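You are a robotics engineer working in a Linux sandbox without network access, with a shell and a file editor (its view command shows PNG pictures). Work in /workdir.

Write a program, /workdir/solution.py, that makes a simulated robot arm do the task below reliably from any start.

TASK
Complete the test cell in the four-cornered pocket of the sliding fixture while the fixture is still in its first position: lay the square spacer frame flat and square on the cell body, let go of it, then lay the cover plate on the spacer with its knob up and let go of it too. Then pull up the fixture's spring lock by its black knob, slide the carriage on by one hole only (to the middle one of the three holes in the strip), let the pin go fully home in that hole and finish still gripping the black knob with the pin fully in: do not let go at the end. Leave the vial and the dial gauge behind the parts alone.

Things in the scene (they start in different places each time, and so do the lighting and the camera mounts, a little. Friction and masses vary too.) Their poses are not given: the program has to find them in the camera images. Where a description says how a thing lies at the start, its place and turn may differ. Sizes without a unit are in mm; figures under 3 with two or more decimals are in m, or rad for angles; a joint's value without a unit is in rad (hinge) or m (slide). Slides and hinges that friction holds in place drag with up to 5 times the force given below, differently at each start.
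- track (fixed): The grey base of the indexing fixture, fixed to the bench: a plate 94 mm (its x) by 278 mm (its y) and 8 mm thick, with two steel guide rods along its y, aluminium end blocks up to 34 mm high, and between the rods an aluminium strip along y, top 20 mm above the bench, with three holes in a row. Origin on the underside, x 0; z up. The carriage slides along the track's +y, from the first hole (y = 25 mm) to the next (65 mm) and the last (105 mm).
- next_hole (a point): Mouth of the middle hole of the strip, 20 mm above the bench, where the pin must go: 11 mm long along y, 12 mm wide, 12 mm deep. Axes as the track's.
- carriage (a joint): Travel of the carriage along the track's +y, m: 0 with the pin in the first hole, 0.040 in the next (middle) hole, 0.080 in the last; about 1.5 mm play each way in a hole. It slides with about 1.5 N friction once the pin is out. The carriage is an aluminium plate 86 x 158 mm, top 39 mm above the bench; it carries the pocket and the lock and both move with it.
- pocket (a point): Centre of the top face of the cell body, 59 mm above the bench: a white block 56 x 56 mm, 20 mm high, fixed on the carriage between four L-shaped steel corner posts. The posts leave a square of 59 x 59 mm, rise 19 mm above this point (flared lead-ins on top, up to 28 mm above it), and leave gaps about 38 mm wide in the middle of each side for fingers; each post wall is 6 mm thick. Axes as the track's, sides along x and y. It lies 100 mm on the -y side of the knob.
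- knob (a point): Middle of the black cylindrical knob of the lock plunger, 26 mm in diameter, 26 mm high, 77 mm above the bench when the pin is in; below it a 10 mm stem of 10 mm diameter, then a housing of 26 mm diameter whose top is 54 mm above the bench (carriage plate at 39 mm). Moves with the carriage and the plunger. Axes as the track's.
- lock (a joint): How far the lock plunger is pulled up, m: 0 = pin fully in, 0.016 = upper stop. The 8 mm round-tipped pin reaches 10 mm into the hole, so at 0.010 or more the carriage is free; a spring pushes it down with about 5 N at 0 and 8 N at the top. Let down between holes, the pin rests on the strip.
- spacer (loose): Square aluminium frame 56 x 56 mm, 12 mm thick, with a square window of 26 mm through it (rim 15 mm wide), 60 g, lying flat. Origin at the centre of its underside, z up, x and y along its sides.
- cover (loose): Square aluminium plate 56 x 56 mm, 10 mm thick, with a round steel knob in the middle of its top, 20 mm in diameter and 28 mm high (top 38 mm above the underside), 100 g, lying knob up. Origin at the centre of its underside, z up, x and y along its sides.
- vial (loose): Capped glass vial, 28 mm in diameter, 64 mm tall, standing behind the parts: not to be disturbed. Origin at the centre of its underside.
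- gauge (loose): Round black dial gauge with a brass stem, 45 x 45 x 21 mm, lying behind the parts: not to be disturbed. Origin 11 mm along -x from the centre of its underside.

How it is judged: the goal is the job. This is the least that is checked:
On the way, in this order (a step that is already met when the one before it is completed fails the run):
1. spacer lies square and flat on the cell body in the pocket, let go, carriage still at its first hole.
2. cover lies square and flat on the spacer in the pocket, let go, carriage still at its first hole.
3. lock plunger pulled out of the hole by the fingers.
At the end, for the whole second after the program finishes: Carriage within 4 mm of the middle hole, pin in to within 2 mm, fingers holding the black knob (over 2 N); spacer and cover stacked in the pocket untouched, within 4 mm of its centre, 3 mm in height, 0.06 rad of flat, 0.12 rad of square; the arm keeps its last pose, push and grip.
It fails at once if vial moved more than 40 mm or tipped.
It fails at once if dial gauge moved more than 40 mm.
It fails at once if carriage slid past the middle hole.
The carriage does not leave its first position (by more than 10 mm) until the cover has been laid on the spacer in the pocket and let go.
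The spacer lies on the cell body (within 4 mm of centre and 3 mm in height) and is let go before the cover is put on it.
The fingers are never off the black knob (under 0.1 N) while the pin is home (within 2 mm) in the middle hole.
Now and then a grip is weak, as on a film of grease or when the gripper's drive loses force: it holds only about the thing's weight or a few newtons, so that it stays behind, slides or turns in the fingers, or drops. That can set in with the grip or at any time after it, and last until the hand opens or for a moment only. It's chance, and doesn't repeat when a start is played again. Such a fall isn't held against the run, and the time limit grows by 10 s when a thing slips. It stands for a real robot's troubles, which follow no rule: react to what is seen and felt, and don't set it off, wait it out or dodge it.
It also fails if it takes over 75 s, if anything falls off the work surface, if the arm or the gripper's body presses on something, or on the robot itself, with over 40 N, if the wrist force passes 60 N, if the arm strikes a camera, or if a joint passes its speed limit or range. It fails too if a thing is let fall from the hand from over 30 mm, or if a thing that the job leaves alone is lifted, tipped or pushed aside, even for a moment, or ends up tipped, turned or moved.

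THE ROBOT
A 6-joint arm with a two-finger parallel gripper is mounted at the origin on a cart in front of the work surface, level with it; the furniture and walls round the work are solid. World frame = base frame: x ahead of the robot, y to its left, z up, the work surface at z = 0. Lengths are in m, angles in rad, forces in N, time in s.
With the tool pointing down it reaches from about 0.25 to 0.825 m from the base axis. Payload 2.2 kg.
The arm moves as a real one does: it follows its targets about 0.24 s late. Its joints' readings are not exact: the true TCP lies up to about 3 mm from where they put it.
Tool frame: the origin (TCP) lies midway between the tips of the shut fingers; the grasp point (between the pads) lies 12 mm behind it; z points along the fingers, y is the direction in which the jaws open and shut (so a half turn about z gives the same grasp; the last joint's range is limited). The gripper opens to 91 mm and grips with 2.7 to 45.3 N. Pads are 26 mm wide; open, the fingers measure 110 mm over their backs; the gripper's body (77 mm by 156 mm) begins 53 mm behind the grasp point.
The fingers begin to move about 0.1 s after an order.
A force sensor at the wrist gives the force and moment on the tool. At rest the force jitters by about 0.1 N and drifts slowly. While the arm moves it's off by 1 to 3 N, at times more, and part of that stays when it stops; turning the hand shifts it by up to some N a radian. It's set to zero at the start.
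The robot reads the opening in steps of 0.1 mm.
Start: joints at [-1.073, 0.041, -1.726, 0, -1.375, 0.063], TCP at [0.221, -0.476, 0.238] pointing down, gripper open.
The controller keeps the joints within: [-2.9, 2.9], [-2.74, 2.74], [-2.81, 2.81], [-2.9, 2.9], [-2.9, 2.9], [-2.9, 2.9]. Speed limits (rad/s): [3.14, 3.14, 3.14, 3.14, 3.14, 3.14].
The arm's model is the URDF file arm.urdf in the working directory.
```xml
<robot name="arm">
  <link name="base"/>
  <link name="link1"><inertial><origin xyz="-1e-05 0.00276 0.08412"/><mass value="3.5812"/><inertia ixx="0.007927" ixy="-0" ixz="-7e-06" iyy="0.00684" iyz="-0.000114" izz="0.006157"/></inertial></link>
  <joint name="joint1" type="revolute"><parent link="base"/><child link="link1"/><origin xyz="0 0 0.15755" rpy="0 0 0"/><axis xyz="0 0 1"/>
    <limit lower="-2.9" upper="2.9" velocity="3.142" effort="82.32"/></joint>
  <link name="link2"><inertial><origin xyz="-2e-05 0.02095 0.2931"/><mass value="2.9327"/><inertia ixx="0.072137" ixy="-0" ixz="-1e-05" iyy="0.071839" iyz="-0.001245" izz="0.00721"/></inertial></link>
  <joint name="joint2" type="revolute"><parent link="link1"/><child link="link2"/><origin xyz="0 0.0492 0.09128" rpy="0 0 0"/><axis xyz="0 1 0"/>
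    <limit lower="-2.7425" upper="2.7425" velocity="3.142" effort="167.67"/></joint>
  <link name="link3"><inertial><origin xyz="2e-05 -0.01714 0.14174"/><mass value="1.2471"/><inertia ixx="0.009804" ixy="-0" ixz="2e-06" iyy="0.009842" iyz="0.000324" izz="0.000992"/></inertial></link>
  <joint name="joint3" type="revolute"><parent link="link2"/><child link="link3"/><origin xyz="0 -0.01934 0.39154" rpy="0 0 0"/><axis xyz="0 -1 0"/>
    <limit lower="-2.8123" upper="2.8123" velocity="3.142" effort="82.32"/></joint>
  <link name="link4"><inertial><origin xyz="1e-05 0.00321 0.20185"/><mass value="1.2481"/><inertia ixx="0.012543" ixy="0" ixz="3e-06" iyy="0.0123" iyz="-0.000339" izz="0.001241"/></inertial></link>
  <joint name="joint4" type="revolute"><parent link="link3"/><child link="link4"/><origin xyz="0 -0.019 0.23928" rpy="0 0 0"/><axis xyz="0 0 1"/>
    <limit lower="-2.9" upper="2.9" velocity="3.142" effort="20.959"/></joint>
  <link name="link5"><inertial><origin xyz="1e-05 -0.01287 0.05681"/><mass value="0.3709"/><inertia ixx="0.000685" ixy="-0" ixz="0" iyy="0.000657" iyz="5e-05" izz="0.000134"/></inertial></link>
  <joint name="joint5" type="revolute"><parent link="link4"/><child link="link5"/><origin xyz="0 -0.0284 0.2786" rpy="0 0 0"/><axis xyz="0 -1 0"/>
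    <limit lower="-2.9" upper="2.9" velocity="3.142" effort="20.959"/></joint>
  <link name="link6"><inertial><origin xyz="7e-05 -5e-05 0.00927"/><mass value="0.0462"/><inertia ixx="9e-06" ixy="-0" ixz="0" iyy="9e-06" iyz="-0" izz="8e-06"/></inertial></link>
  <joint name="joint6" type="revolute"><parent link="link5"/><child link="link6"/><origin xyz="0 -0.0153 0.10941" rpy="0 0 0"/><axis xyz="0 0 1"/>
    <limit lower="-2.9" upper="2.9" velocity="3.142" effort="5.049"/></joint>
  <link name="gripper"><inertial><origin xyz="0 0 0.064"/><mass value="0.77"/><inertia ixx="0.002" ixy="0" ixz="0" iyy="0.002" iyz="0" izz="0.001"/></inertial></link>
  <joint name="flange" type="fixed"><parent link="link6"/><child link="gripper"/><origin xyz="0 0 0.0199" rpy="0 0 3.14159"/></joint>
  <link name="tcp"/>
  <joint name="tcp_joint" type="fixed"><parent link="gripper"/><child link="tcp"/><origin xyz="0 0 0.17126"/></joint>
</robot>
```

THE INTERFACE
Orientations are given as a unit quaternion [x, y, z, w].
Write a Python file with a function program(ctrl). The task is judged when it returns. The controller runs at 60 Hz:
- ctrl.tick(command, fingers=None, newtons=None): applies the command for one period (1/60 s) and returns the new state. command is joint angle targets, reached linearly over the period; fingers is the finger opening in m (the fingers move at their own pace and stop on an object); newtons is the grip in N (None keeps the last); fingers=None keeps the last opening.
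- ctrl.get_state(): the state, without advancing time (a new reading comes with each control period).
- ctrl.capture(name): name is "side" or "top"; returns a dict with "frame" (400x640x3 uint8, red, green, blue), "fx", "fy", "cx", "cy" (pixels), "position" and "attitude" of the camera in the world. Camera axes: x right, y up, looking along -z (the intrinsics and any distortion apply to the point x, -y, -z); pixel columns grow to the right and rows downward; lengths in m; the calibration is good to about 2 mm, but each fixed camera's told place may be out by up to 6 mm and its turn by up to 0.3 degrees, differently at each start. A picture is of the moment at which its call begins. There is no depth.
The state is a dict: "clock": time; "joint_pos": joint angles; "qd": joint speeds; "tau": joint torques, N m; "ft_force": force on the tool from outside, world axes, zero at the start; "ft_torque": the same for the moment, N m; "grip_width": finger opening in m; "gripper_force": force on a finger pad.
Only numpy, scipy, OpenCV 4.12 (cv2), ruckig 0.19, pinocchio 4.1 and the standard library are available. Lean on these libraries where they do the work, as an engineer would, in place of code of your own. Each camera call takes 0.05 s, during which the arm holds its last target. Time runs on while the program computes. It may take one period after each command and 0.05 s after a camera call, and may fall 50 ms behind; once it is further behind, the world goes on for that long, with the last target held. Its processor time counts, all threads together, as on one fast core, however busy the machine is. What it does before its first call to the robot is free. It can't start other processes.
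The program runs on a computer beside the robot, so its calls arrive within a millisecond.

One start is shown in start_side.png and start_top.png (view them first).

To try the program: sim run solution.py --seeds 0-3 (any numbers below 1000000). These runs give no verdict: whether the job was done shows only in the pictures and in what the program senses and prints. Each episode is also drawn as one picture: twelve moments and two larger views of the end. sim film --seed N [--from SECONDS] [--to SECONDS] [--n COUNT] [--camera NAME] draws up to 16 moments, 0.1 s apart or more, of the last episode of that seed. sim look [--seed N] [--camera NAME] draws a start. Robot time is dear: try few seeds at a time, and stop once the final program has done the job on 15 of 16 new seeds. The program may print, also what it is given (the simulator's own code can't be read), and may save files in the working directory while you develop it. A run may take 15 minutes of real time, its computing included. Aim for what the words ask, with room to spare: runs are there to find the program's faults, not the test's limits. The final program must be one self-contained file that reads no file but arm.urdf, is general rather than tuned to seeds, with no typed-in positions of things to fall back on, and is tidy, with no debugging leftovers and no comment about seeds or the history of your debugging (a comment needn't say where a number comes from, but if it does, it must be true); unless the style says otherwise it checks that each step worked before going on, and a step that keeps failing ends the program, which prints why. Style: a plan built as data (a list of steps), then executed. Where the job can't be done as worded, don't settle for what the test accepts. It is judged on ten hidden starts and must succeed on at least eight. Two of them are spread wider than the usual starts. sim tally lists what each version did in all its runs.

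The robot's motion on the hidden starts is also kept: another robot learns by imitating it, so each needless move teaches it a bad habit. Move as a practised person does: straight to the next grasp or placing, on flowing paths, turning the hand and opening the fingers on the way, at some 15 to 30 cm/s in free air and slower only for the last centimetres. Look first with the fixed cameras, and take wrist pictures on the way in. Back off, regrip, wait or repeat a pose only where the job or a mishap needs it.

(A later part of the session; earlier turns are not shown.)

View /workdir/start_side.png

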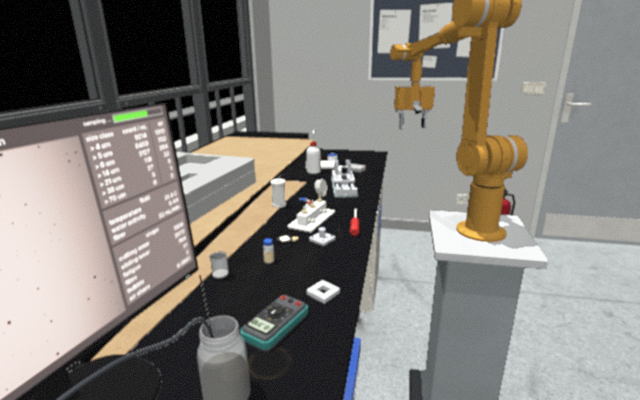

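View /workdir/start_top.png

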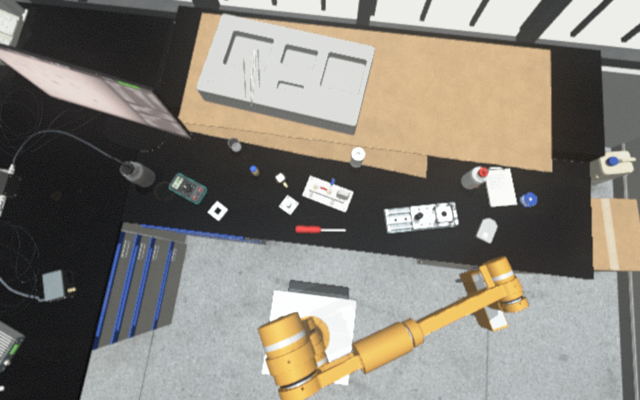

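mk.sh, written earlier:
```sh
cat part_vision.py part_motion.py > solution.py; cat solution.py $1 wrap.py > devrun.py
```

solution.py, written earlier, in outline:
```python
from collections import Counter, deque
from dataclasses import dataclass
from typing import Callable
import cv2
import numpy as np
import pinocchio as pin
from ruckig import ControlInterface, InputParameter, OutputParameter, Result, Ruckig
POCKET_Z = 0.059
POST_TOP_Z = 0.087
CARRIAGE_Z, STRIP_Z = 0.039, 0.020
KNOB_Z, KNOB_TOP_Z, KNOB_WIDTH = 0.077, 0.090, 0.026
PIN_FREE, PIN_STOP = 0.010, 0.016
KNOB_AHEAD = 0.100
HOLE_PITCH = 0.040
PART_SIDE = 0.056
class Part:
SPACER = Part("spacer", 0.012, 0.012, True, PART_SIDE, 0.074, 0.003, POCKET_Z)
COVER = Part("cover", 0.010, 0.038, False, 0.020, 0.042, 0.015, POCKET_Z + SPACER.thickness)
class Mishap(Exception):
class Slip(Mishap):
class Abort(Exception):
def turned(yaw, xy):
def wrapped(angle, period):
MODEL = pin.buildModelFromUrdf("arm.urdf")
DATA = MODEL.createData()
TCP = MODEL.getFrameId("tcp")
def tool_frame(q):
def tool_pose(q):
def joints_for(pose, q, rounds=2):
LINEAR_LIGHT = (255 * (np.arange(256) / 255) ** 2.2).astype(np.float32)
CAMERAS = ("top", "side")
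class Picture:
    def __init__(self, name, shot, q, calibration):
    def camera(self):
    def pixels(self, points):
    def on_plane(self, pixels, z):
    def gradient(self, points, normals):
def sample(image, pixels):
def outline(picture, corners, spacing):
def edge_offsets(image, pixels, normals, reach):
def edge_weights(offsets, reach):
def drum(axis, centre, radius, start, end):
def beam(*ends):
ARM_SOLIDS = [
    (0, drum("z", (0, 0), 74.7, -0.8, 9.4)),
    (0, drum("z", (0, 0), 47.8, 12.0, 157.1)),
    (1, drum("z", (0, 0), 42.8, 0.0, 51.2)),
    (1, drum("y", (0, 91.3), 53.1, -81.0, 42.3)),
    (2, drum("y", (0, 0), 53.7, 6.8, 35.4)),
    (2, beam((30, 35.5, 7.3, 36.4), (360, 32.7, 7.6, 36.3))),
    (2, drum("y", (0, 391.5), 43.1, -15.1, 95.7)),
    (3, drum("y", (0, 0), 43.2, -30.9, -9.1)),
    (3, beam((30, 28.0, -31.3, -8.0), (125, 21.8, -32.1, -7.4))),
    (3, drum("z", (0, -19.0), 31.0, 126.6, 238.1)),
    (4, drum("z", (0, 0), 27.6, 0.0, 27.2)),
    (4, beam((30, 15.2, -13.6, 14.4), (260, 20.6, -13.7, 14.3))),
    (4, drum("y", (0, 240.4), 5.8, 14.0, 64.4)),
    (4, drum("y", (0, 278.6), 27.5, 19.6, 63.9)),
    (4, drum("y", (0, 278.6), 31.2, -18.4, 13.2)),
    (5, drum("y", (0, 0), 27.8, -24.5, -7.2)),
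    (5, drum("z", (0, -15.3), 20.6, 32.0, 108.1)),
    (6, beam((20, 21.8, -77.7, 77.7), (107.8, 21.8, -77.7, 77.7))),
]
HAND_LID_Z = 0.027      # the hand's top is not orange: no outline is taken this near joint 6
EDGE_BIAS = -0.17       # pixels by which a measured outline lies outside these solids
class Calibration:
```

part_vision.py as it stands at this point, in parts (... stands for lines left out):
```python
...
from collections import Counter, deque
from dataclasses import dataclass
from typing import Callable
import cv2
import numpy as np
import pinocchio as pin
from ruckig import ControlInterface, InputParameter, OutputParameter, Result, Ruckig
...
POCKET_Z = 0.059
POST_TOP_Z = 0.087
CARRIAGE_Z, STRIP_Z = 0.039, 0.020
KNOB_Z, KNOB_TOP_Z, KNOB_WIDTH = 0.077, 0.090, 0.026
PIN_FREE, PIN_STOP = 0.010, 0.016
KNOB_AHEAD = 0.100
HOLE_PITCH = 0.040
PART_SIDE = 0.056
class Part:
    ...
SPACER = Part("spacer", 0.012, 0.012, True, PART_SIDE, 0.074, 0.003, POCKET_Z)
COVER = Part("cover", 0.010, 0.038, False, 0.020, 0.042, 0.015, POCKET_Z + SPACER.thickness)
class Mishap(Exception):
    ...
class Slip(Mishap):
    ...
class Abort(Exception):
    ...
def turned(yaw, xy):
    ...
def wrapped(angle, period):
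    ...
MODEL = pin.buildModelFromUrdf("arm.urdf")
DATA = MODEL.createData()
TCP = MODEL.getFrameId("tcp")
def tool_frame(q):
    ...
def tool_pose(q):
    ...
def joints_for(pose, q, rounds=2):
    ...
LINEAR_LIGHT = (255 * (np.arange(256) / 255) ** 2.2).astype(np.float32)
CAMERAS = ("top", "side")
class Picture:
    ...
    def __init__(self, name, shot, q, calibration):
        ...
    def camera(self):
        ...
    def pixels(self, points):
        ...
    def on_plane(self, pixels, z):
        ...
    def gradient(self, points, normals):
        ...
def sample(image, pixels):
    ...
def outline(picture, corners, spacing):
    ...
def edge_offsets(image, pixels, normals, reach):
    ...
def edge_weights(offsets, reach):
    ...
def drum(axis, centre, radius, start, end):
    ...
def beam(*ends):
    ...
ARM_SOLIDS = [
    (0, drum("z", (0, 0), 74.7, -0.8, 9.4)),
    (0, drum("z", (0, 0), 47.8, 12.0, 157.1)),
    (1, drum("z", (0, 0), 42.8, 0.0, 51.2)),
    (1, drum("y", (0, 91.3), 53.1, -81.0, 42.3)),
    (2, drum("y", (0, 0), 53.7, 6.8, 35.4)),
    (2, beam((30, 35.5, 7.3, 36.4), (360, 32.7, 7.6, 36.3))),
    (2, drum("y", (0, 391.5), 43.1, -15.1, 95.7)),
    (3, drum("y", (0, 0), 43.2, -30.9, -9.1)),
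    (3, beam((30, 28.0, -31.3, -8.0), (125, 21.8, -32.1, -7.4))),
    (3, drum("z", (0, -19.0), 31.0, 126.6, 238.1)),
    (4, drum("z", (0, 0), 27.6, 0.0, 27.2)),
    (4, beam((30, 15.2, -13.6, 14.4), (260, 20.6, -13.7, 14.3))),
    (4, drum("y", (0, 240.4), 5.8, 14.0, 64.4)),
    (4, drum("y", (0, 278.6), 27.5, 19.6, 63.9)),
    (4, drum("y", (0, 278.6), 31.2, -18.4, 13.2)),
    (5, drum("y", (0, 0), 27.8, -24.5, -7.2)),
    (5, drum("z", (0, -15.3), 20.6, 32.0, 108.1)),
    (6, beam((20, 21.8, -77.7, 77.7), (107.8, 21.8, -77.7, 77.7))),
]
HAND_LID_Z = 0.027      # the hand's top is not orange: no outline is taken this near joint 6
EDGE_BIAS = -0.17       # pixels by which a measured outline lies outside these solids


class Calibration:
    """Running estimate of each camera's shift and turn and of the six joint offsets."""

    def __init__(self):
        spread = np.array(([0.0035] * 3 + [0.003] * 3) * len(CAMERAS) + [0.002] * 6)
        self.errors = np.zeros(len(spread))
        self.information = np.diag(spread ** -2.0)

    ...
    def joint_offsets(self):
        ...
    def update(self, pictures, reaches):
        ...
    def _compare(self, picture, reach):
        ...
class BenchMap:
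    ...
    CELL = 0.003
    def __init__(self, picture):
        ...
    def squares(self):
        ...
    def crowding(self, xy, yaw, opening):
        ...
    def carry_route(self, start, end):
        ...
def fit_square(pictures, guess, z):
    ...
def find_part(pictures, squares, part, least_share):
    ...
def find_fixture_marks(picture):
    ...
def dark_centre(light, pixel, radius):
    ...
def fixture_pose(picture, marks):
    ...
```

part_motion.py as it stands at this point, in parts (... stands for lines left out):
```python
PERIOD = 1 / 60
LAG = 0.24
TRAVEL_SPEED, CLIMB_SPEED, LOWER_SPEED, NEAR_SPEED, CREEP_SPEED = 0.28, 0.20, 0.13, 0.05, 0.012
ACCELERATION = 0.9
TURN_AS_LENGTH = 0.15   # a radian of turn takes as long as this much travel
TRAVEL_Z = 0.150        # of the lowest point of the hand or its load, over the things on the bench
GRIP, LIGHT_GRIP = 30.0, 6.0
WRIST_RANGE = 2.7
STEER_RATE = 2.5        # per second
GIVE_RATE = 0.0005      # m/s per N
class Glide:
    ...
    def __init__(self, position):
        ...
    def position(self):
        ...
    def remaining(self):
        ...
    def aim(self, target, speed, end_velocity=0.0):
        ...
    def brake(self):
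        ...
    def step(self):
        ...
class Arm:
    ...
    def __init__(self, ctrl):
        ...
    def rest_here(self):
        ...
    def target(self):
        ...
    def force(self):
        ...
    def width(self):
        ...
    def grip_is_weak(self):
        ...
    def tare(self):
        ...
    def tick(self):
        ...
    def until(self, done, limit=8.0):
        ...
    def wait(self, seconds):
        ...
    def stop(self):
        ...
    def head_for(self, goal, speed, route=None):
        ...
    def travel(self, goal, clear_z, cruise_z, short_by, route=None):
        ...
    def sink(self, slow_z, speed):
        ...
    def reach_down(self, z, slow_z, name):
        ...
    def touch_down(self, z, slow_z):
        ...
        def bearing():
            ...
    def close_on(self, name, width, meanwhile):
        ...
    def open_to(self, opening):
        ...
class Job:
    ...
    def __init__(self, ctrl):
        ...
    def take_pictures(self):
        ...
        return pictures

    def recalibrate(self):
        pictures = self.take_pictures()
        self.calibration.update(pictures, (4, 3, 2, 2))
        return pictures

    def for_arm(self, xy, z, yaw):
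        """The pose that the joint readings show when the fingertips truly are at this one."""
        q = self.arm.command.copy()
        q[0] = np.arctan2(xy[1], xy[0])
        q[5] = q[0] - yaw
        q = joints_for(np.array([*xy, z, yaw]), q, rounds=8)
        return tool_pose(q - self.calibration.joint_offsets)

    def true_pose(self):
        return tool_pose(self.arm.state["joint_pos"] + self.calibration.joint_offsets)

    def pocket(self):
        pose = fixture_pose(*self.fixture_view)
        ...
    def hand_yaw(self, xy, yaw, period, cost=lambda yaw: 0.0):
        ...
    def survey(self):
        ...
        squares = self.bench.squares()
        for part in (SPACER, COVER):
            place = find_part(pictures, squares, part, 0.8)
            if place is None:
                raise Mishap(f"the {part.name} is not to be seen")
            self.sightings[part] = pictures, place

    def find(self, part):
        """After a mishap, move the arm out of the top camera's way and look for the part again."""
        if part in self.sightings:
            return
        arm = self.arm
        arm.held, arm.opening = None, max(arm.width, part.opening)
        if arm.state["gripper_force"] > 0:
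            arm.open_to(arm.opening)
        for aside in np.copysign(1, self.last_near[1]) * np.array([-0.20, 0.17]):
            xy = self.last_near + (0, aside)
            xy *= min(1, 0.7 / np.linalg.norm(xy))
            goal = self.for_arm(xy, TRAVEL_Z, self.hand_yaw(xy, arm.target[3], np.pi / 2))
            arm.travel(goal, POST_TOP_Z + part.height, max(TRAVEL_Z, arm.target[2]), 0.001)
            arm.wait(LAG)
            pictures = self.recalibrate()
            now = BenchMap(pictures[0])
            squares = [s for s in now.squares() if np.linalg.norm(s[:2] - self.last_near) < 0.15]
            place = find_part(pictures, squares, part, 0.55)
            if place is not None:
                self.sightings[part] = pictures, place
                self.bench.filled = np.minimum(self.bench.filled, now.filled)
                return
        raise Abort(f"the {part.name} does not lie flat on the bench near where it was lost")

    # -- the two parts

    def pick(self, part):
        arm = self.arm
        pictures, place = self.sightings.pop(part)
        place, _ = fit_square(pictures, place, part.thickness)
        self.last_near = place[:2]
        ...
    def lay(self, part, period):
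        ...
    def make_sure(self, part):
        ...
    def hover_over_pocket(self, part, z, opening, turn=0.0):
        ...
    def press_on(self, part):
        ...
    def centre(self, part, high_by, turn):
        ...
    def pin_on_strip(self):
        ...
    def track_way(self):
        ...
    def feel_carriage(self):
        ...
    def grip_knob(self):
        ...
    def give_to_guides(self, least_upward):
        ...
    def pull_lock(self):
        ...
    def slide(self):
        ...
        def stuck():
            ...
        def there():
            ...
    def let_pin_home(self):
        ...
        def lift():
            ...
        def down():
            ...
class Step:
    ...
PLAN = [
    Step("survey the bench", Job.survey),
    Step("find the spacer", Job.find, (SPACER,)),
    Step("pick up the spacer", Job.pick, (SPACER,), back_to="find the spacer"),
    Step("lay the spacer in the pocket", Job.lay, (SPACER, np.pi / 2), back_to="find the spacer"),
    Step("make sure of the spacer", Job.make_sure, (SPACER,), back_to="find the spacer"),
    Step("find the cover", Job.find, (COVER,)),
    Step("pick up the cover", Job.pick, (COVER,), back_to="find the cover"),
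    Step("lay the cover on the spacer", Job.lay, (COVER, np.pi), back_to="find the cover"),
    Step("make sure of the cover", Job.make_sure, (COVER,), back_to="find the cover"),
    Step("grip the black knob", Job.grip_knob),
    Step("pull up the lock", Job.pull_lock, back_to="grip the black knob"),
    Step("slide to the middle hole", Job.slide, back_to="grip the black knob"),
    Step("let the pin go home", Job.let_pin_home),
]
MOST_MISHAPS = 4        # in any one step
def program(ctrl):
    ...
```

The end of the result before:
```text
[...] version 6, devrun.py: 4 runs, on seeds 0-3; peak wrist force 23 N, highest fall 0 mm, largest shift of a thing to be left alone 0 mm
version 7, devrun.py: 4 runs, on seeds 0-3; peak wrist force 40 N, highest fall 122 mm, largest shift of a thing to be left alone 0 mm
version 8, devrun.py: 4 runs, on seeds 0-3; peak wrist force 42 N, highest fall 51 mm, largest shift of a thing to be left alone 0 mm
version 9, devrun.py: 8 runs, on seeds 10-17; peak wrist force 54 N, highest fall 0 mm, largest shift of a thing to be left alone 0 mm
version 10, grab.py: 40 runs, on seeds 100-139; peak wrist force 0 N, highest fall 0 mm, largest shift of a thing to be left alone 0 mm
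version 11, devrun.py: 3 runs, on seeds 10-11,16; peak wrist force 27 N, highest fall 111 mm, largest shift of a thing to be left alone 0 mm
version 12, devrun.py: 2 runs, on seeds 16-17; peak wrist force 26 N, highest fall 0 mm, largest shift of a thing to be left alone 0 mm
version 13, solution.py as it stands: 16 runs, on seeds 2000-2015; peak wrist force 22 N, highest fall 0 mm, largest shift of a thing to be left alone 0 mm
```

```bash
cd /workdir && cp solution.py solution_v13.bak && cp part_vision.py part_vision.v13 && cp part_motion.py part_motion.v13 && cat > /tmp/v.py <<'E'
import sys;sys.path.insert(0,'/workdir')
import pickle,glob,time
from solution import *
np.set_printoptions(precision=3,suppress=True,linewidth=170)
S=[pickle.load(open(f,'rb')) for f in sorted(glob.glob('starts/*'))]
pl=[]
for q0,d in S:
    c=Calibration();P=[Picture(n,d[n],q0,c) for n in CAMERAS];c.update(P,(8,4,2,2))
    b=BenchMap(P[0]);sq=b.squares()
    pl.append(np.r_[find_part(P,sq,SPACER,.8)[:2],find_part(P,sq,COVER,.8)[:2],fixture_pose(P[0],find_fixture_marks(P[0]))])
pl=np.array(pl);print(pl.min(0),pl.max(0));print([p.told_position for p in P],[p.told_rotation[:,2] for p in P])
E
python3 /tmp/v.py
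```

View /workdir/start_top.png

```text
[ 0.377  0.123  0.384  0.088  0.404 -0.473 -0.286] [ 0.559  0.424  0.59   0.43   0.588 -0.324  0.294]
[array([ 0.284, -0.024,  1.382]), array([0.284, 1.198, 0.541])] [array([-0.187, -0.009,  0.982]), array([-0.181,  0.922,  0.342])]
```

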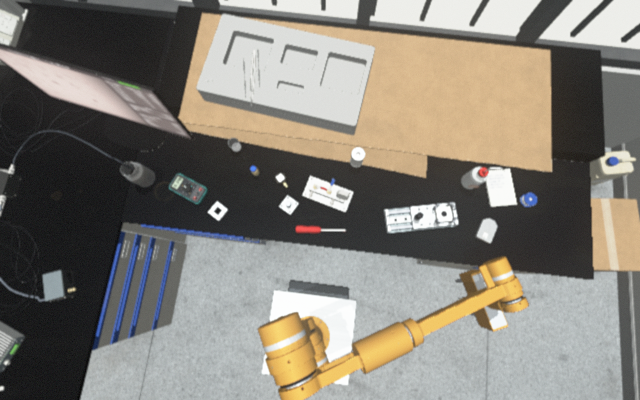

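```bash
cd /workdir && python3 - <<'E'
s=open('part_vision.py').read()
old='''class Calibration:
'''
new='''def behind_arm(picture, q, points):
    """Which of these points the arm, at joint angles q, hides from the picture's camera."""
    pin.forwardKinematics(MODEL, DATA, q)
    pixels = picture.pixels(points)
    hidden = np.zeros(len(points), bool)
    for joint, corners in ARM_SOLIDS + [FINGERS]:
        frame = DATA.oMi[joint]
        _, _, (planes, distances) = outline(picture, corners @ frame.rotation.T + frame.translation, 50)
        hidden |= (pixels @ planes.T - distances).max(1) < 2
    return hidden


class Calibration:
'''
assert s.count(old)==1
s=s.replace(old,new)
old='''HAND_LID_Z = 0.027 '''
new='''FINGERS = 6, beam((108, 13, -55, 55), (191, 13, -55, 55))      # wide open; not orange
HAND_LID_Z = 0.027 '''
assert s.count(old)==1
s=s.replace(old,new)
open('part_vision.py','w').write(s)

s=open('part_motion.py').read()
old='''    def for_arm(self, xy, z, yaw):
        """The pose that the joint readings show when the fingertips truly are at this one."""
        q = self.arm.command.copy()
        q[0] = np.arctan2(xy[1], xy[0])
        q[5] = q[0] - yaw
        q = joints_for(np.array([*xy, z, yaw]), q, rounds=8)
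        return tool_pose(q - self.calibration.joint_offsets)
'''
new='''    def true_joints(self, xy, z, yaw):
        q = self.arm.command.copy()
        q[0] = np.arctan2(xy[1], xy[0])
        q[5] = q[0] - yaw
        return joints_for(np.array([*xy, z, yaw]), q, rounds=8)

    def for_arm(self, xy, z, yaw):
        """The pose that the joint readings show when the fingertips truly are at this one."""
        return tool_pose(self.true_joints(xy, z, yaw) - self.calibration.joint_offsets)
'''
assert s.count(old)==1
s=s.replace(old,new)
a=s.index('    def find(self, part):'); b=s.index('    # -- the two parts')
s=s[:a]+'''    def lookout(self, radius, z):
        """The nearest pose at height z that shows the top camera this much bench round the lost part."""
        ticks = np.linspace(-radius, radius, 9)
        patch = np.array([(*self.last_near + (x, y), 0) for x in ticks for y in ticks if np.hypot(x, y) <= radius])
        now = self.arm.target
        for distance in np.arange(0.08, 0.5, 0.04):
            for direction in np.radians([180, 135, -135, 90, -90]):     # never towards the things at the back
                xy = now[:2] + turned(direction, (distance, 0))
                if xy[0] > 0.2 and 0.3 < np.linalg.norm(xy) < 0.75:
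                    yaw = self.hand_yaw(xy, now[3], np.pi / 2)
                    if not behind_arm(self.fixture_view[0], self.true_joints(xy, z, yaw), patch).any():
                        return self.for_arm(xy, z, yaw)
        raise Abort("the arm cannot get out of the top camera's way")

    def find(self, part):
        """After a mishap, look for the part again: first close to where it was lost, then further off."""
        if part in self.sightings:
            return
        arm = self.arm
        arm.held, arm.opening = None, max(arm.width, part.opening)
        if arm.state["gripper_force"] > 0:
            arm.open_to(arm.opening)
        z = max(TRAVEL_Z, arm.target[2])
        for radius in (0.06, 0.15):
            arm.travel(self.lookout(radius, z), POST_TOP_Z + part.height, z, 0.001)
            arm.wait(LAG)
            pictures = self.recalibrate()
            now = BenchMap(pictures[0])
            squares = [s for s in now.squares() if np.linalg.norm(s[:2] - self.last_near) < 0.15
                       and not behind_arm(pictures[0], pictures[0].q, np.array([(*s[:2], 0)]))]
            place = find_part(pictures, squares, part, 0.55)
            if place is not None:
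                self.sightings[part] = pictures, place
                self.bench.filled = np.minimum(self.bench.filled, now.filled)
                return
        raise Abort(f"the {part.name} does not lie flat on the bench near where it was lost")

'''+s[b:]
open('part_motion.py','w').write(s)
E
sh mk.sh inject.py
cat > /tmp/w.py <<'E'
import sys;sys.path.insert(0,'/workdir')
import pickle,glob,time
from solution import *
np.set_printoptions(precision=3,suppress=True,linewidth=170)
q0,d=pickle.load(open(sorted(glob.glob('starts/*'))[0],'rb'))
class C:
    def get_state(s): return dict(joint_pos=q0,grip_width=.09)
j=Job(C());P=Picture('top',d['top'],q0,j.calibration);j.fixture_view=P,None
for x in (.36,.45,.6,.68):
  for y in (-.5,-.35,-.15,0,.1,.25,.43,.52):
    out=[]
    for yaw in (0,.8,1.57):
      j.arm.command=j.true_joints(np.array([x,y]),.1,yaw);j.arm.pose=tool_pose(j.arm.command);j.arm.rest_here();j.last_near=np.array([x,y])
      for r in (.06,.15):
        t=time.time()
        try: g=j.lookout(r,.15);out.append('(%+.2f %+.2f %2.0fms)'%(*(g[:2]-j.last_near),1e3*(time.time()-t)))
        except Abort: out.append('(  abort         )')
    j.arm.command=np.array(q0)
    print(x,y,*out)
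E
python3 /tmp/w.py
```

```text
0.36 -0.5 (-0.06 -0.06 10ms) (-0.11 -0.11 34ms) (-0.08 +0.00  3ms) (-0.08 -0.08 22ms) (-0.06 -0.06  9ms) (-0.11 -0.11 38ms)
0.36 -0.35 (+0.00 -0.08 15ms) (-0.11 -0.11 34ms) (-0.06 -0.06  9ms) (-0.11 -0.11 38ms) (-0.06 -0.06  9ms) (-0.11 -0.11 34ms)
0.36 -0.15 (-0.00 -0.12 23ms) (-0.14 -0.14 35ms) (-0.00 +0.12 20ms) (-0.14 -0.14 35ms) (-0.00 +0.12 21ms) (-0.14 -0.14 34ms)
0.36 0 (+0.00 +0.16 20ms) (+0.00 +0.24 30ms) (-0.00 +0.12 14ms) (+0.00 +0.20 25ms) (+0.00 +0.08  9ms) (+0.00 +0.16 20ms)
0.36 0.1 (+0.00 +0.12 17ms) (-0.14 +0.14 31ms) (-0.00 +0.08  9ms) (+0.00 +0.16 25ms) (+0.00 +0.08  9ms) (-0.11 +0.11 22ms)
0.36 0.25 (-0.12 +0.00 18ms) (-0.11 +0.11 34ms) (+0.00 +0.08 12ms) (-0.00 +0.16 33ms) (-0.06 +0.06  5ms) (-0.11 +0.11 22ms)
0.36 0.43 (-0.06 +0.06  4ms) (-0.11 +0.11 20ms) (-0.06 +0.06  4ms) (+0.00 +0.12 16ms) (-0.06 +0.06  4ms) (-0.08 +0.08 13ms)
0.36 0.52 (-0.06 +0.06  4ms) (-0.11 +0.11 19ms) (-0.06 +0.06  4ms) (+0.00 +0.12 15ms) (-0.06 +0.06  4ms) (-0.08 +0.08 12ms)
0.45 -0.5 (-0.06 -0.06  6ms) (-0.11 -0.11 22ms) (-0.08 +0.00  2ms) (-0.08 -0.08 14ms) (-0.06 -0.06  6ms) (-0.11 -0.11 21ms)
0.45 -0.35 (+0.00 -0.08  9ms) (-0.14 -0.14 31ms) (-0.06 -0.06  6ms) (-0.11 -0.11 24ms) (-0.06 -0.06  6ms) (-0.11 -0.11 23ms)
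0.45 -0.15 (-0.00 -0.12 18ms) (-0.14 -0.14 30ms) (+0.00 +0.12 17ms) (-0.14 -0.14 30ms) (+0.00 +0.12 16ms) (-0.14 -0.14 31ms)
0.45 0 (-0.11 +0.11 20ms) (+0.00 +0.20 31ms) (-0.00 +0.08  8ms) (-0.00 +0.20 32ms) (-0.00 +0.08  8ms) (-0.00 +0.16 23ms)
0.45 0.1 (+0.00 +0.12 17ms) (-0.14 +0.14 48ms) (-0.00 +0.08 15ms) (+0.00 +0.16 48ms) (+0.00 +0.08 17ms) (+0.00 +0.16 43ms)
0.45 0.25 (-0.08 +0.08 16ms) (+0.00 +0.16 34ms) (+0.00 +0.08  7ms) (-0.00 +0.12 16ms) (-0.06 +0.06  4ms) (-0.11 +0.11 22ms)
0.45 0.43 (-0.00 +0.08  8ms) (-0.00 +0.12 21ms) (-0.00 +0.08  8ms) (+0.00 +0.12 18ms) (-0.06 +0.06  4ms) (-0.00 +0.12 20ms)
0.45 0.52 (-0.06 +0.06  6ms) (-0.11 +0.11 25ms) (-0.06 +0.06  4ms) (-0.11 +0.11 19ms) (-0.06 +0.06  4ms) (-0.11 +0.11 19ms)
0.6 -0.5 (-0.16 -0.00 12ms) (-0.28 -0.00 29ms) (-0.12 -0.00  8ms) (+0.00 +0.24 29ms) (-0.16 +0.00 13ms) (-0.28 +0.00 31ms)
0.6 -0.35 (-0.08 -0.08 15ms) (-0.14 -0.14 30ms) (-0.06 -0.06  6ms) (-0.11 -0.11 23ms) (-0.06 -0.06  6ms) (-0.11 -0.11 21ms)
0.6 -0.15 (+0.00 -0.12 17ms) (+0.00 -0.20 47ms) (+0.00 +0.08 13ms) (+0.00 +0.20 56ms) (+0.00 +0.12 26ms) (-0.00 +0.20 47ms)
0.6 0 (+0.00 +0.12 29ms) (+0.00 +0.20 73ms) (-0.00 +0.08 16ms) (+0.00 +0.16 50ms) (+0.00 +0.08 14ms) (+0.00 +0.16 46ms)
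0.6 0.1 (+0.00 +0.12 33ms) (-0.00 +0.20 76ms) (+0.00 +0.08 16ms) (+0.00 +0.16 39ms) (+0.00 +0.08 11ms) (+0.00 +0.16 35ms)
0.6 0.25 (-0.00 +0.08  9ms) (-0.00 +0.16 41ms) (+0.00 +0.08 13ms) (-0.00 +0.16 38ms) (-0.06 +0.06  7ms) (-0.11 +0.11 31ms)
0.6 0.43 (-0.08 +0.08 18ms) (-0.14 +0.14 49ms) (-0.06 +0.06 10ms) (-0.14 +0.14 48ms) (-0.06 +0.06  7ms) (-0.11 +0.11 32ms)
0.6 0.52 (-0.16 +0.00 22ms) (-0.20 -0.00 35ms) (-0.16 +0.00 25ms) (-0.24 +0.00 33ms) (-0.16 +0.00 18ms) (-0.24 +0.00 39ms)
0.68 -0.5 (-0.16 +0.00  6ms) (-0.28 +0.00 29ms) (-0.16 -0.00  6ms) (-0.00 +0.24 26ms) (-0.16 -0.00  8ms) (-0.28 +0.00 37ms)
0.68 -0.35 (-0.08 -0.08 25ms) (-0.14 -0.14 53ms) (-0.08 -0.08 24ms) (-0.11 -0.11 36ms) (-0.06 -0.06 10ms) (-0.11 -0.11 35ms)
0.68 -0.15 (-0.00 +0.12 26ms) (-0.17 -0.17 48ms) (+0.00 +0.08 10ms) (+0.00 +0.20 54ms) (-0.08 -0.08 24ms) (+0.00 +0.20 55ms)
0.68 0 (+0.00 +0.12 25ms) (+0.00 +0.20 40ms) (+0.00 +0.08  7ms) (-0.00 +0.16 25ms) (-0.00 +0.08  7ms) (-0.00 +0.16 25ms)
0.68 0.1 (-0.00 +0.08  7ms) (-0.00 +0.20 34ms) (-0.00 +0.08  7ms) (-0.00 +0.16 24ms) (+0.00 +0.08  7ms) (-0.00 +0.16 24ms)
0.68 0.25 (-0.11 +0.11 17ms) (-0.14 +0.14 24ms) (-0.08 +0.08 11ms) (-0.14 +0.14 24ms) (-0.06 +0.06  4ms) (-0.14 +0.14 24ms)
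0.68 0.43 (-0.20 +0.00 16ms) (-0.24 +0.00 21ms) (-0.20 -0.00 16ms) (-0.28 +0.00 27ms) (-0.20 +0.00 15ms) (-0.28 -0.00 26ms)
0.68 0.52 (-0.16 +0.00  4ms) (-0.24 +0.00 11ms) (-0.20 -0.00  7ms) (-0.28 +0.00 16ms) (-0.16 -0.00  4ms) (-0.28 +0.00 22ms)
```

```bash
cd /workdir && cat > /tmp/x.py <<'E'
import sys;sys.path.insert(0,'/workdir')
import pickle,glob,time
from solution import *
S=[pickle.load(open(f,'rb')) for f in sorted(glob.glob('starts/*'))][:8]
o=[]
for q0,d in S:
    c=Calibration();P=[Picture(n,d[n],q0,c) for n in CAMERAS]
    row=[]
    for p in P:
        im=p.frame[...,::-1].copy()
        for x in (.3,.4,.5,.6):
            for y in (-.6,-.5,.5,.6):
                u=p.pixels(np.array([x,y,0.]));cv2.circle(im,tuple(u.astype(int)),2,(0,0,255),-1)
        row.append(im[90:290] if p is P[0] else im[120:320])
    o.append(np.hstack(row))
cv2.imwrite('/tmp/a.png',np.vstack(o[:6]))
E
python3 /tmp/x.py
```

View /tmp/a.png

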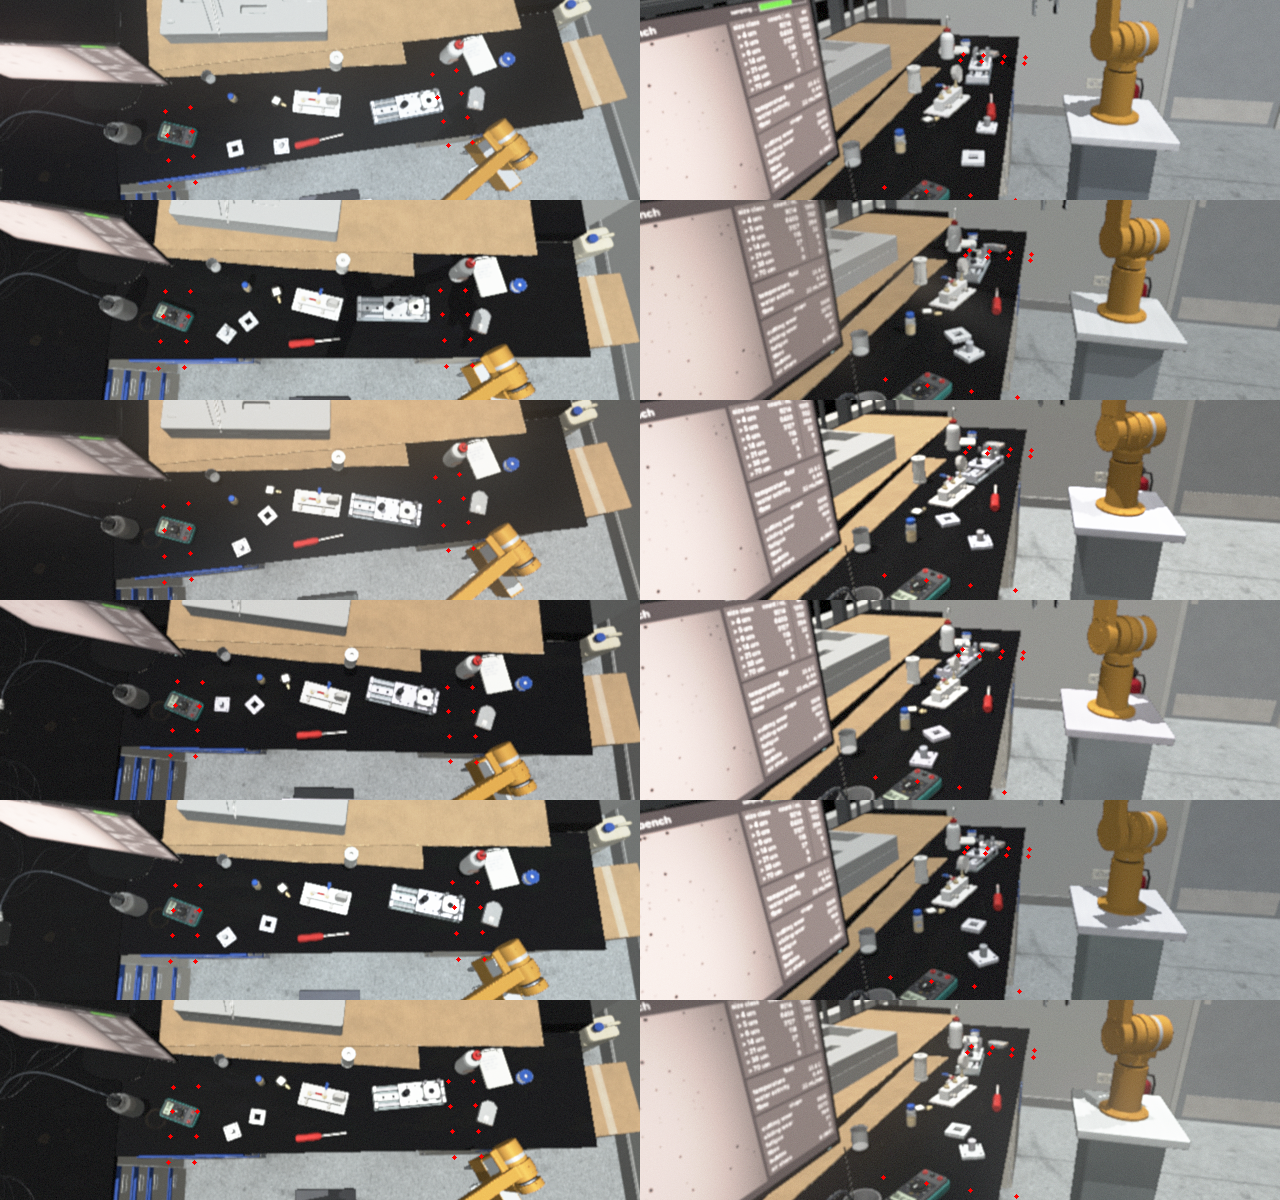

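```bash
cd /workdir && cat > faults.txt <<'E'
{272594:[('spacer','drop','z>0.008'),('cover','drop','z>0.02')],
 261815:[('cover','drop','y<0.0')],
 250121:[('spacer','drop','y<-0.12')]}
E
sh mk.sh inject.py && sim run devrun.py --seeds 1,10,11 2>&1 | tail -60
```

```text
seed 1: ran (41.08 s, 0.22 s of it while the program computed)
  peaks (forces smoothed over 0.04 s; joint_speed as a share of its limit): {'wrist_N': 20.72, 'joint_speed': 0.29}
  printed:
    faults [('spacer', 'drop', 'z>0.008'), ('cover', 'drop', 'z>0.02')]
    INJECT spacer drop 5.55 [384.54 368.08   8.65 205.46]
    6.0 s, lay the spacer in the pocket: the spacer slipped out of the fingers
    The spacer was set down with the hand +0.0 mm from its expected height.
    INJECT cover drop 19.92 [489.13 268.3   20.23 756.68]
    20.3 s, lay the cover on the spacer: the cover slipped out of the fingers
    25.4 s, lay the cover on the spacer: the cover slipped out of the fingers
    The cover was set down with the hand +0.0 mm from its expected height.
    The carriage has moved 40.1 mm; the hand is +0.0 mm from the knob's first height and grips with 30 N.
    Done: the cell is stacked and the pin is home in the middle hole.
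    log 272594
seed 10: ran (31.95 s, 0.08 s of it while the program computed)
  peaks (forces smoothed over 0.04 s; joint_speed as a share of its limit): {'wrist_N': 16.06, 'joint_speed': 0.33}
  printed:
    faults [('cover', 'drop', 'y<0.0')]
    The spacer was set down with the hand -0.0 mm from its expected height.
    INJECT cover drop 16.77 [ 451.07   -1.74  165.88 -747.61]
    17.2 s, lay the cover on the spacer: the cover slipped out of the fingers
    The cover was set down with the hand -0.1 mm from its expected height.
    The carriage has moved 40.3 mm; the hand is +0.0 mm from the knob's first height and grips with 30 N.
    Done: the cell is stacked and the pin is home in the middle hole.
    log 261815
seed 11: ran (33.57 s, 0.07 s of it while the program computed)
  peaks (forces smoothed over 0.04 s; joint_speed as a share of its limit): {'wrist_N': 15.95, 'joint_speed': 0.44}
  printed:
    faults [('spacer', 'drop', 'y<-0.12')]
    INJECT spacer drop 6.67 [  410.66  -121.34   152.2  -1690.31]
    7.1 s, lay the spacer in the pocket: the spacer slipped out of the fingers
    The spacer was set down with the hand -4.9 mm from its expected height.
    The cover was set down with the hand -0.1 mm from its expected height.
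    The carriage has moved 40.2 mm; the hand is +0.1 mm from the knob's first height and grips with 30 N.
    Done: the cell is stacked and the pin is home in the middle hole.
    log 250121
seed 1 drawn, picture: /workdir/pics/film_97_1.png
seed 10 drawn, picture: /workdir/pics/film_97_10.png
seed 11 drawn, picture: /workdir/pics/film_97_11.png
3 run
```

View /workdir/pics/film_97_11.png

```bash
cd /workdir && python3 plot.py 250121 9.5 16.5 0.15; python3 plot.py 272594 22.5 25.6 0.15
```

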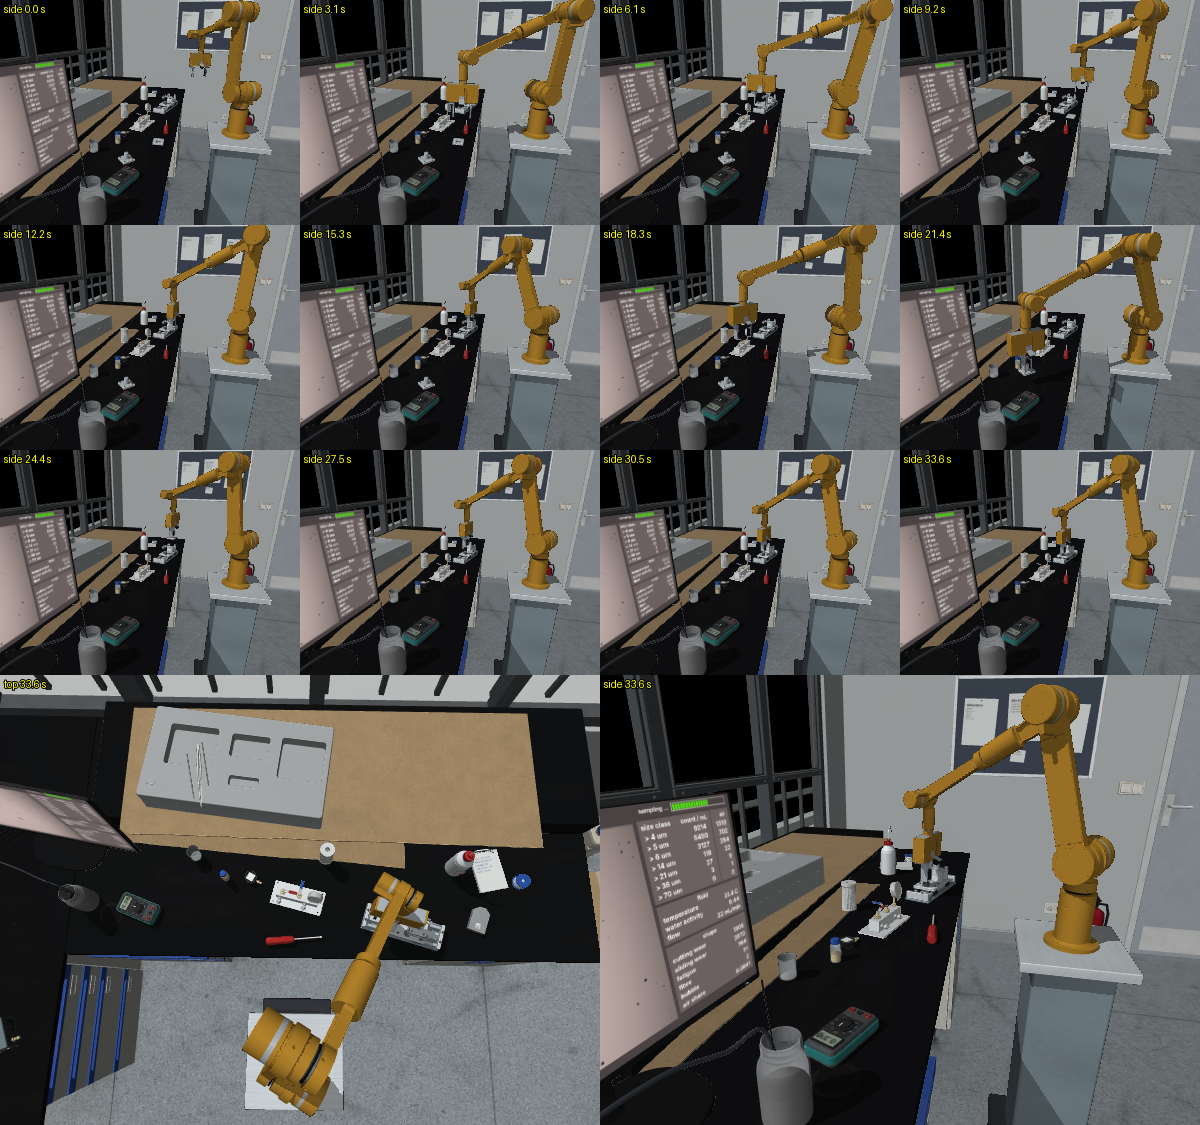

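```text
Traceback (most recent call last):
  File "/workdir/plot.py", line 13, in <module>
    for i in np.where(m)[0][::int(sys.argv[4])]: print('%.2f'%t[i],C[i]*1e3,A[i]*1e3,F[i],T[i]*100,'%.1f %.1f'%(W[i]*1e3,G[i]))
                              ~~~^^^^^^^^^^^^^
ValueError: invalid literal for int() with base 10: '0.15'
Traceback (most recent call last):
  File "/workdir/plot.py", line 13, in <module>
    for i in np.where(m)[0][::int(sys.argv[4])]: print('%.2f'%t[i],C[i]*1e3,A[i]*1e3,F[i],T[i]*100,'%.1f %.1f'%(W[i]*1e3,G[i]))
                              ~~~^^^^^^^^^^^^^
ValueError: invalid literal for int() with base 10: '0.15'
```

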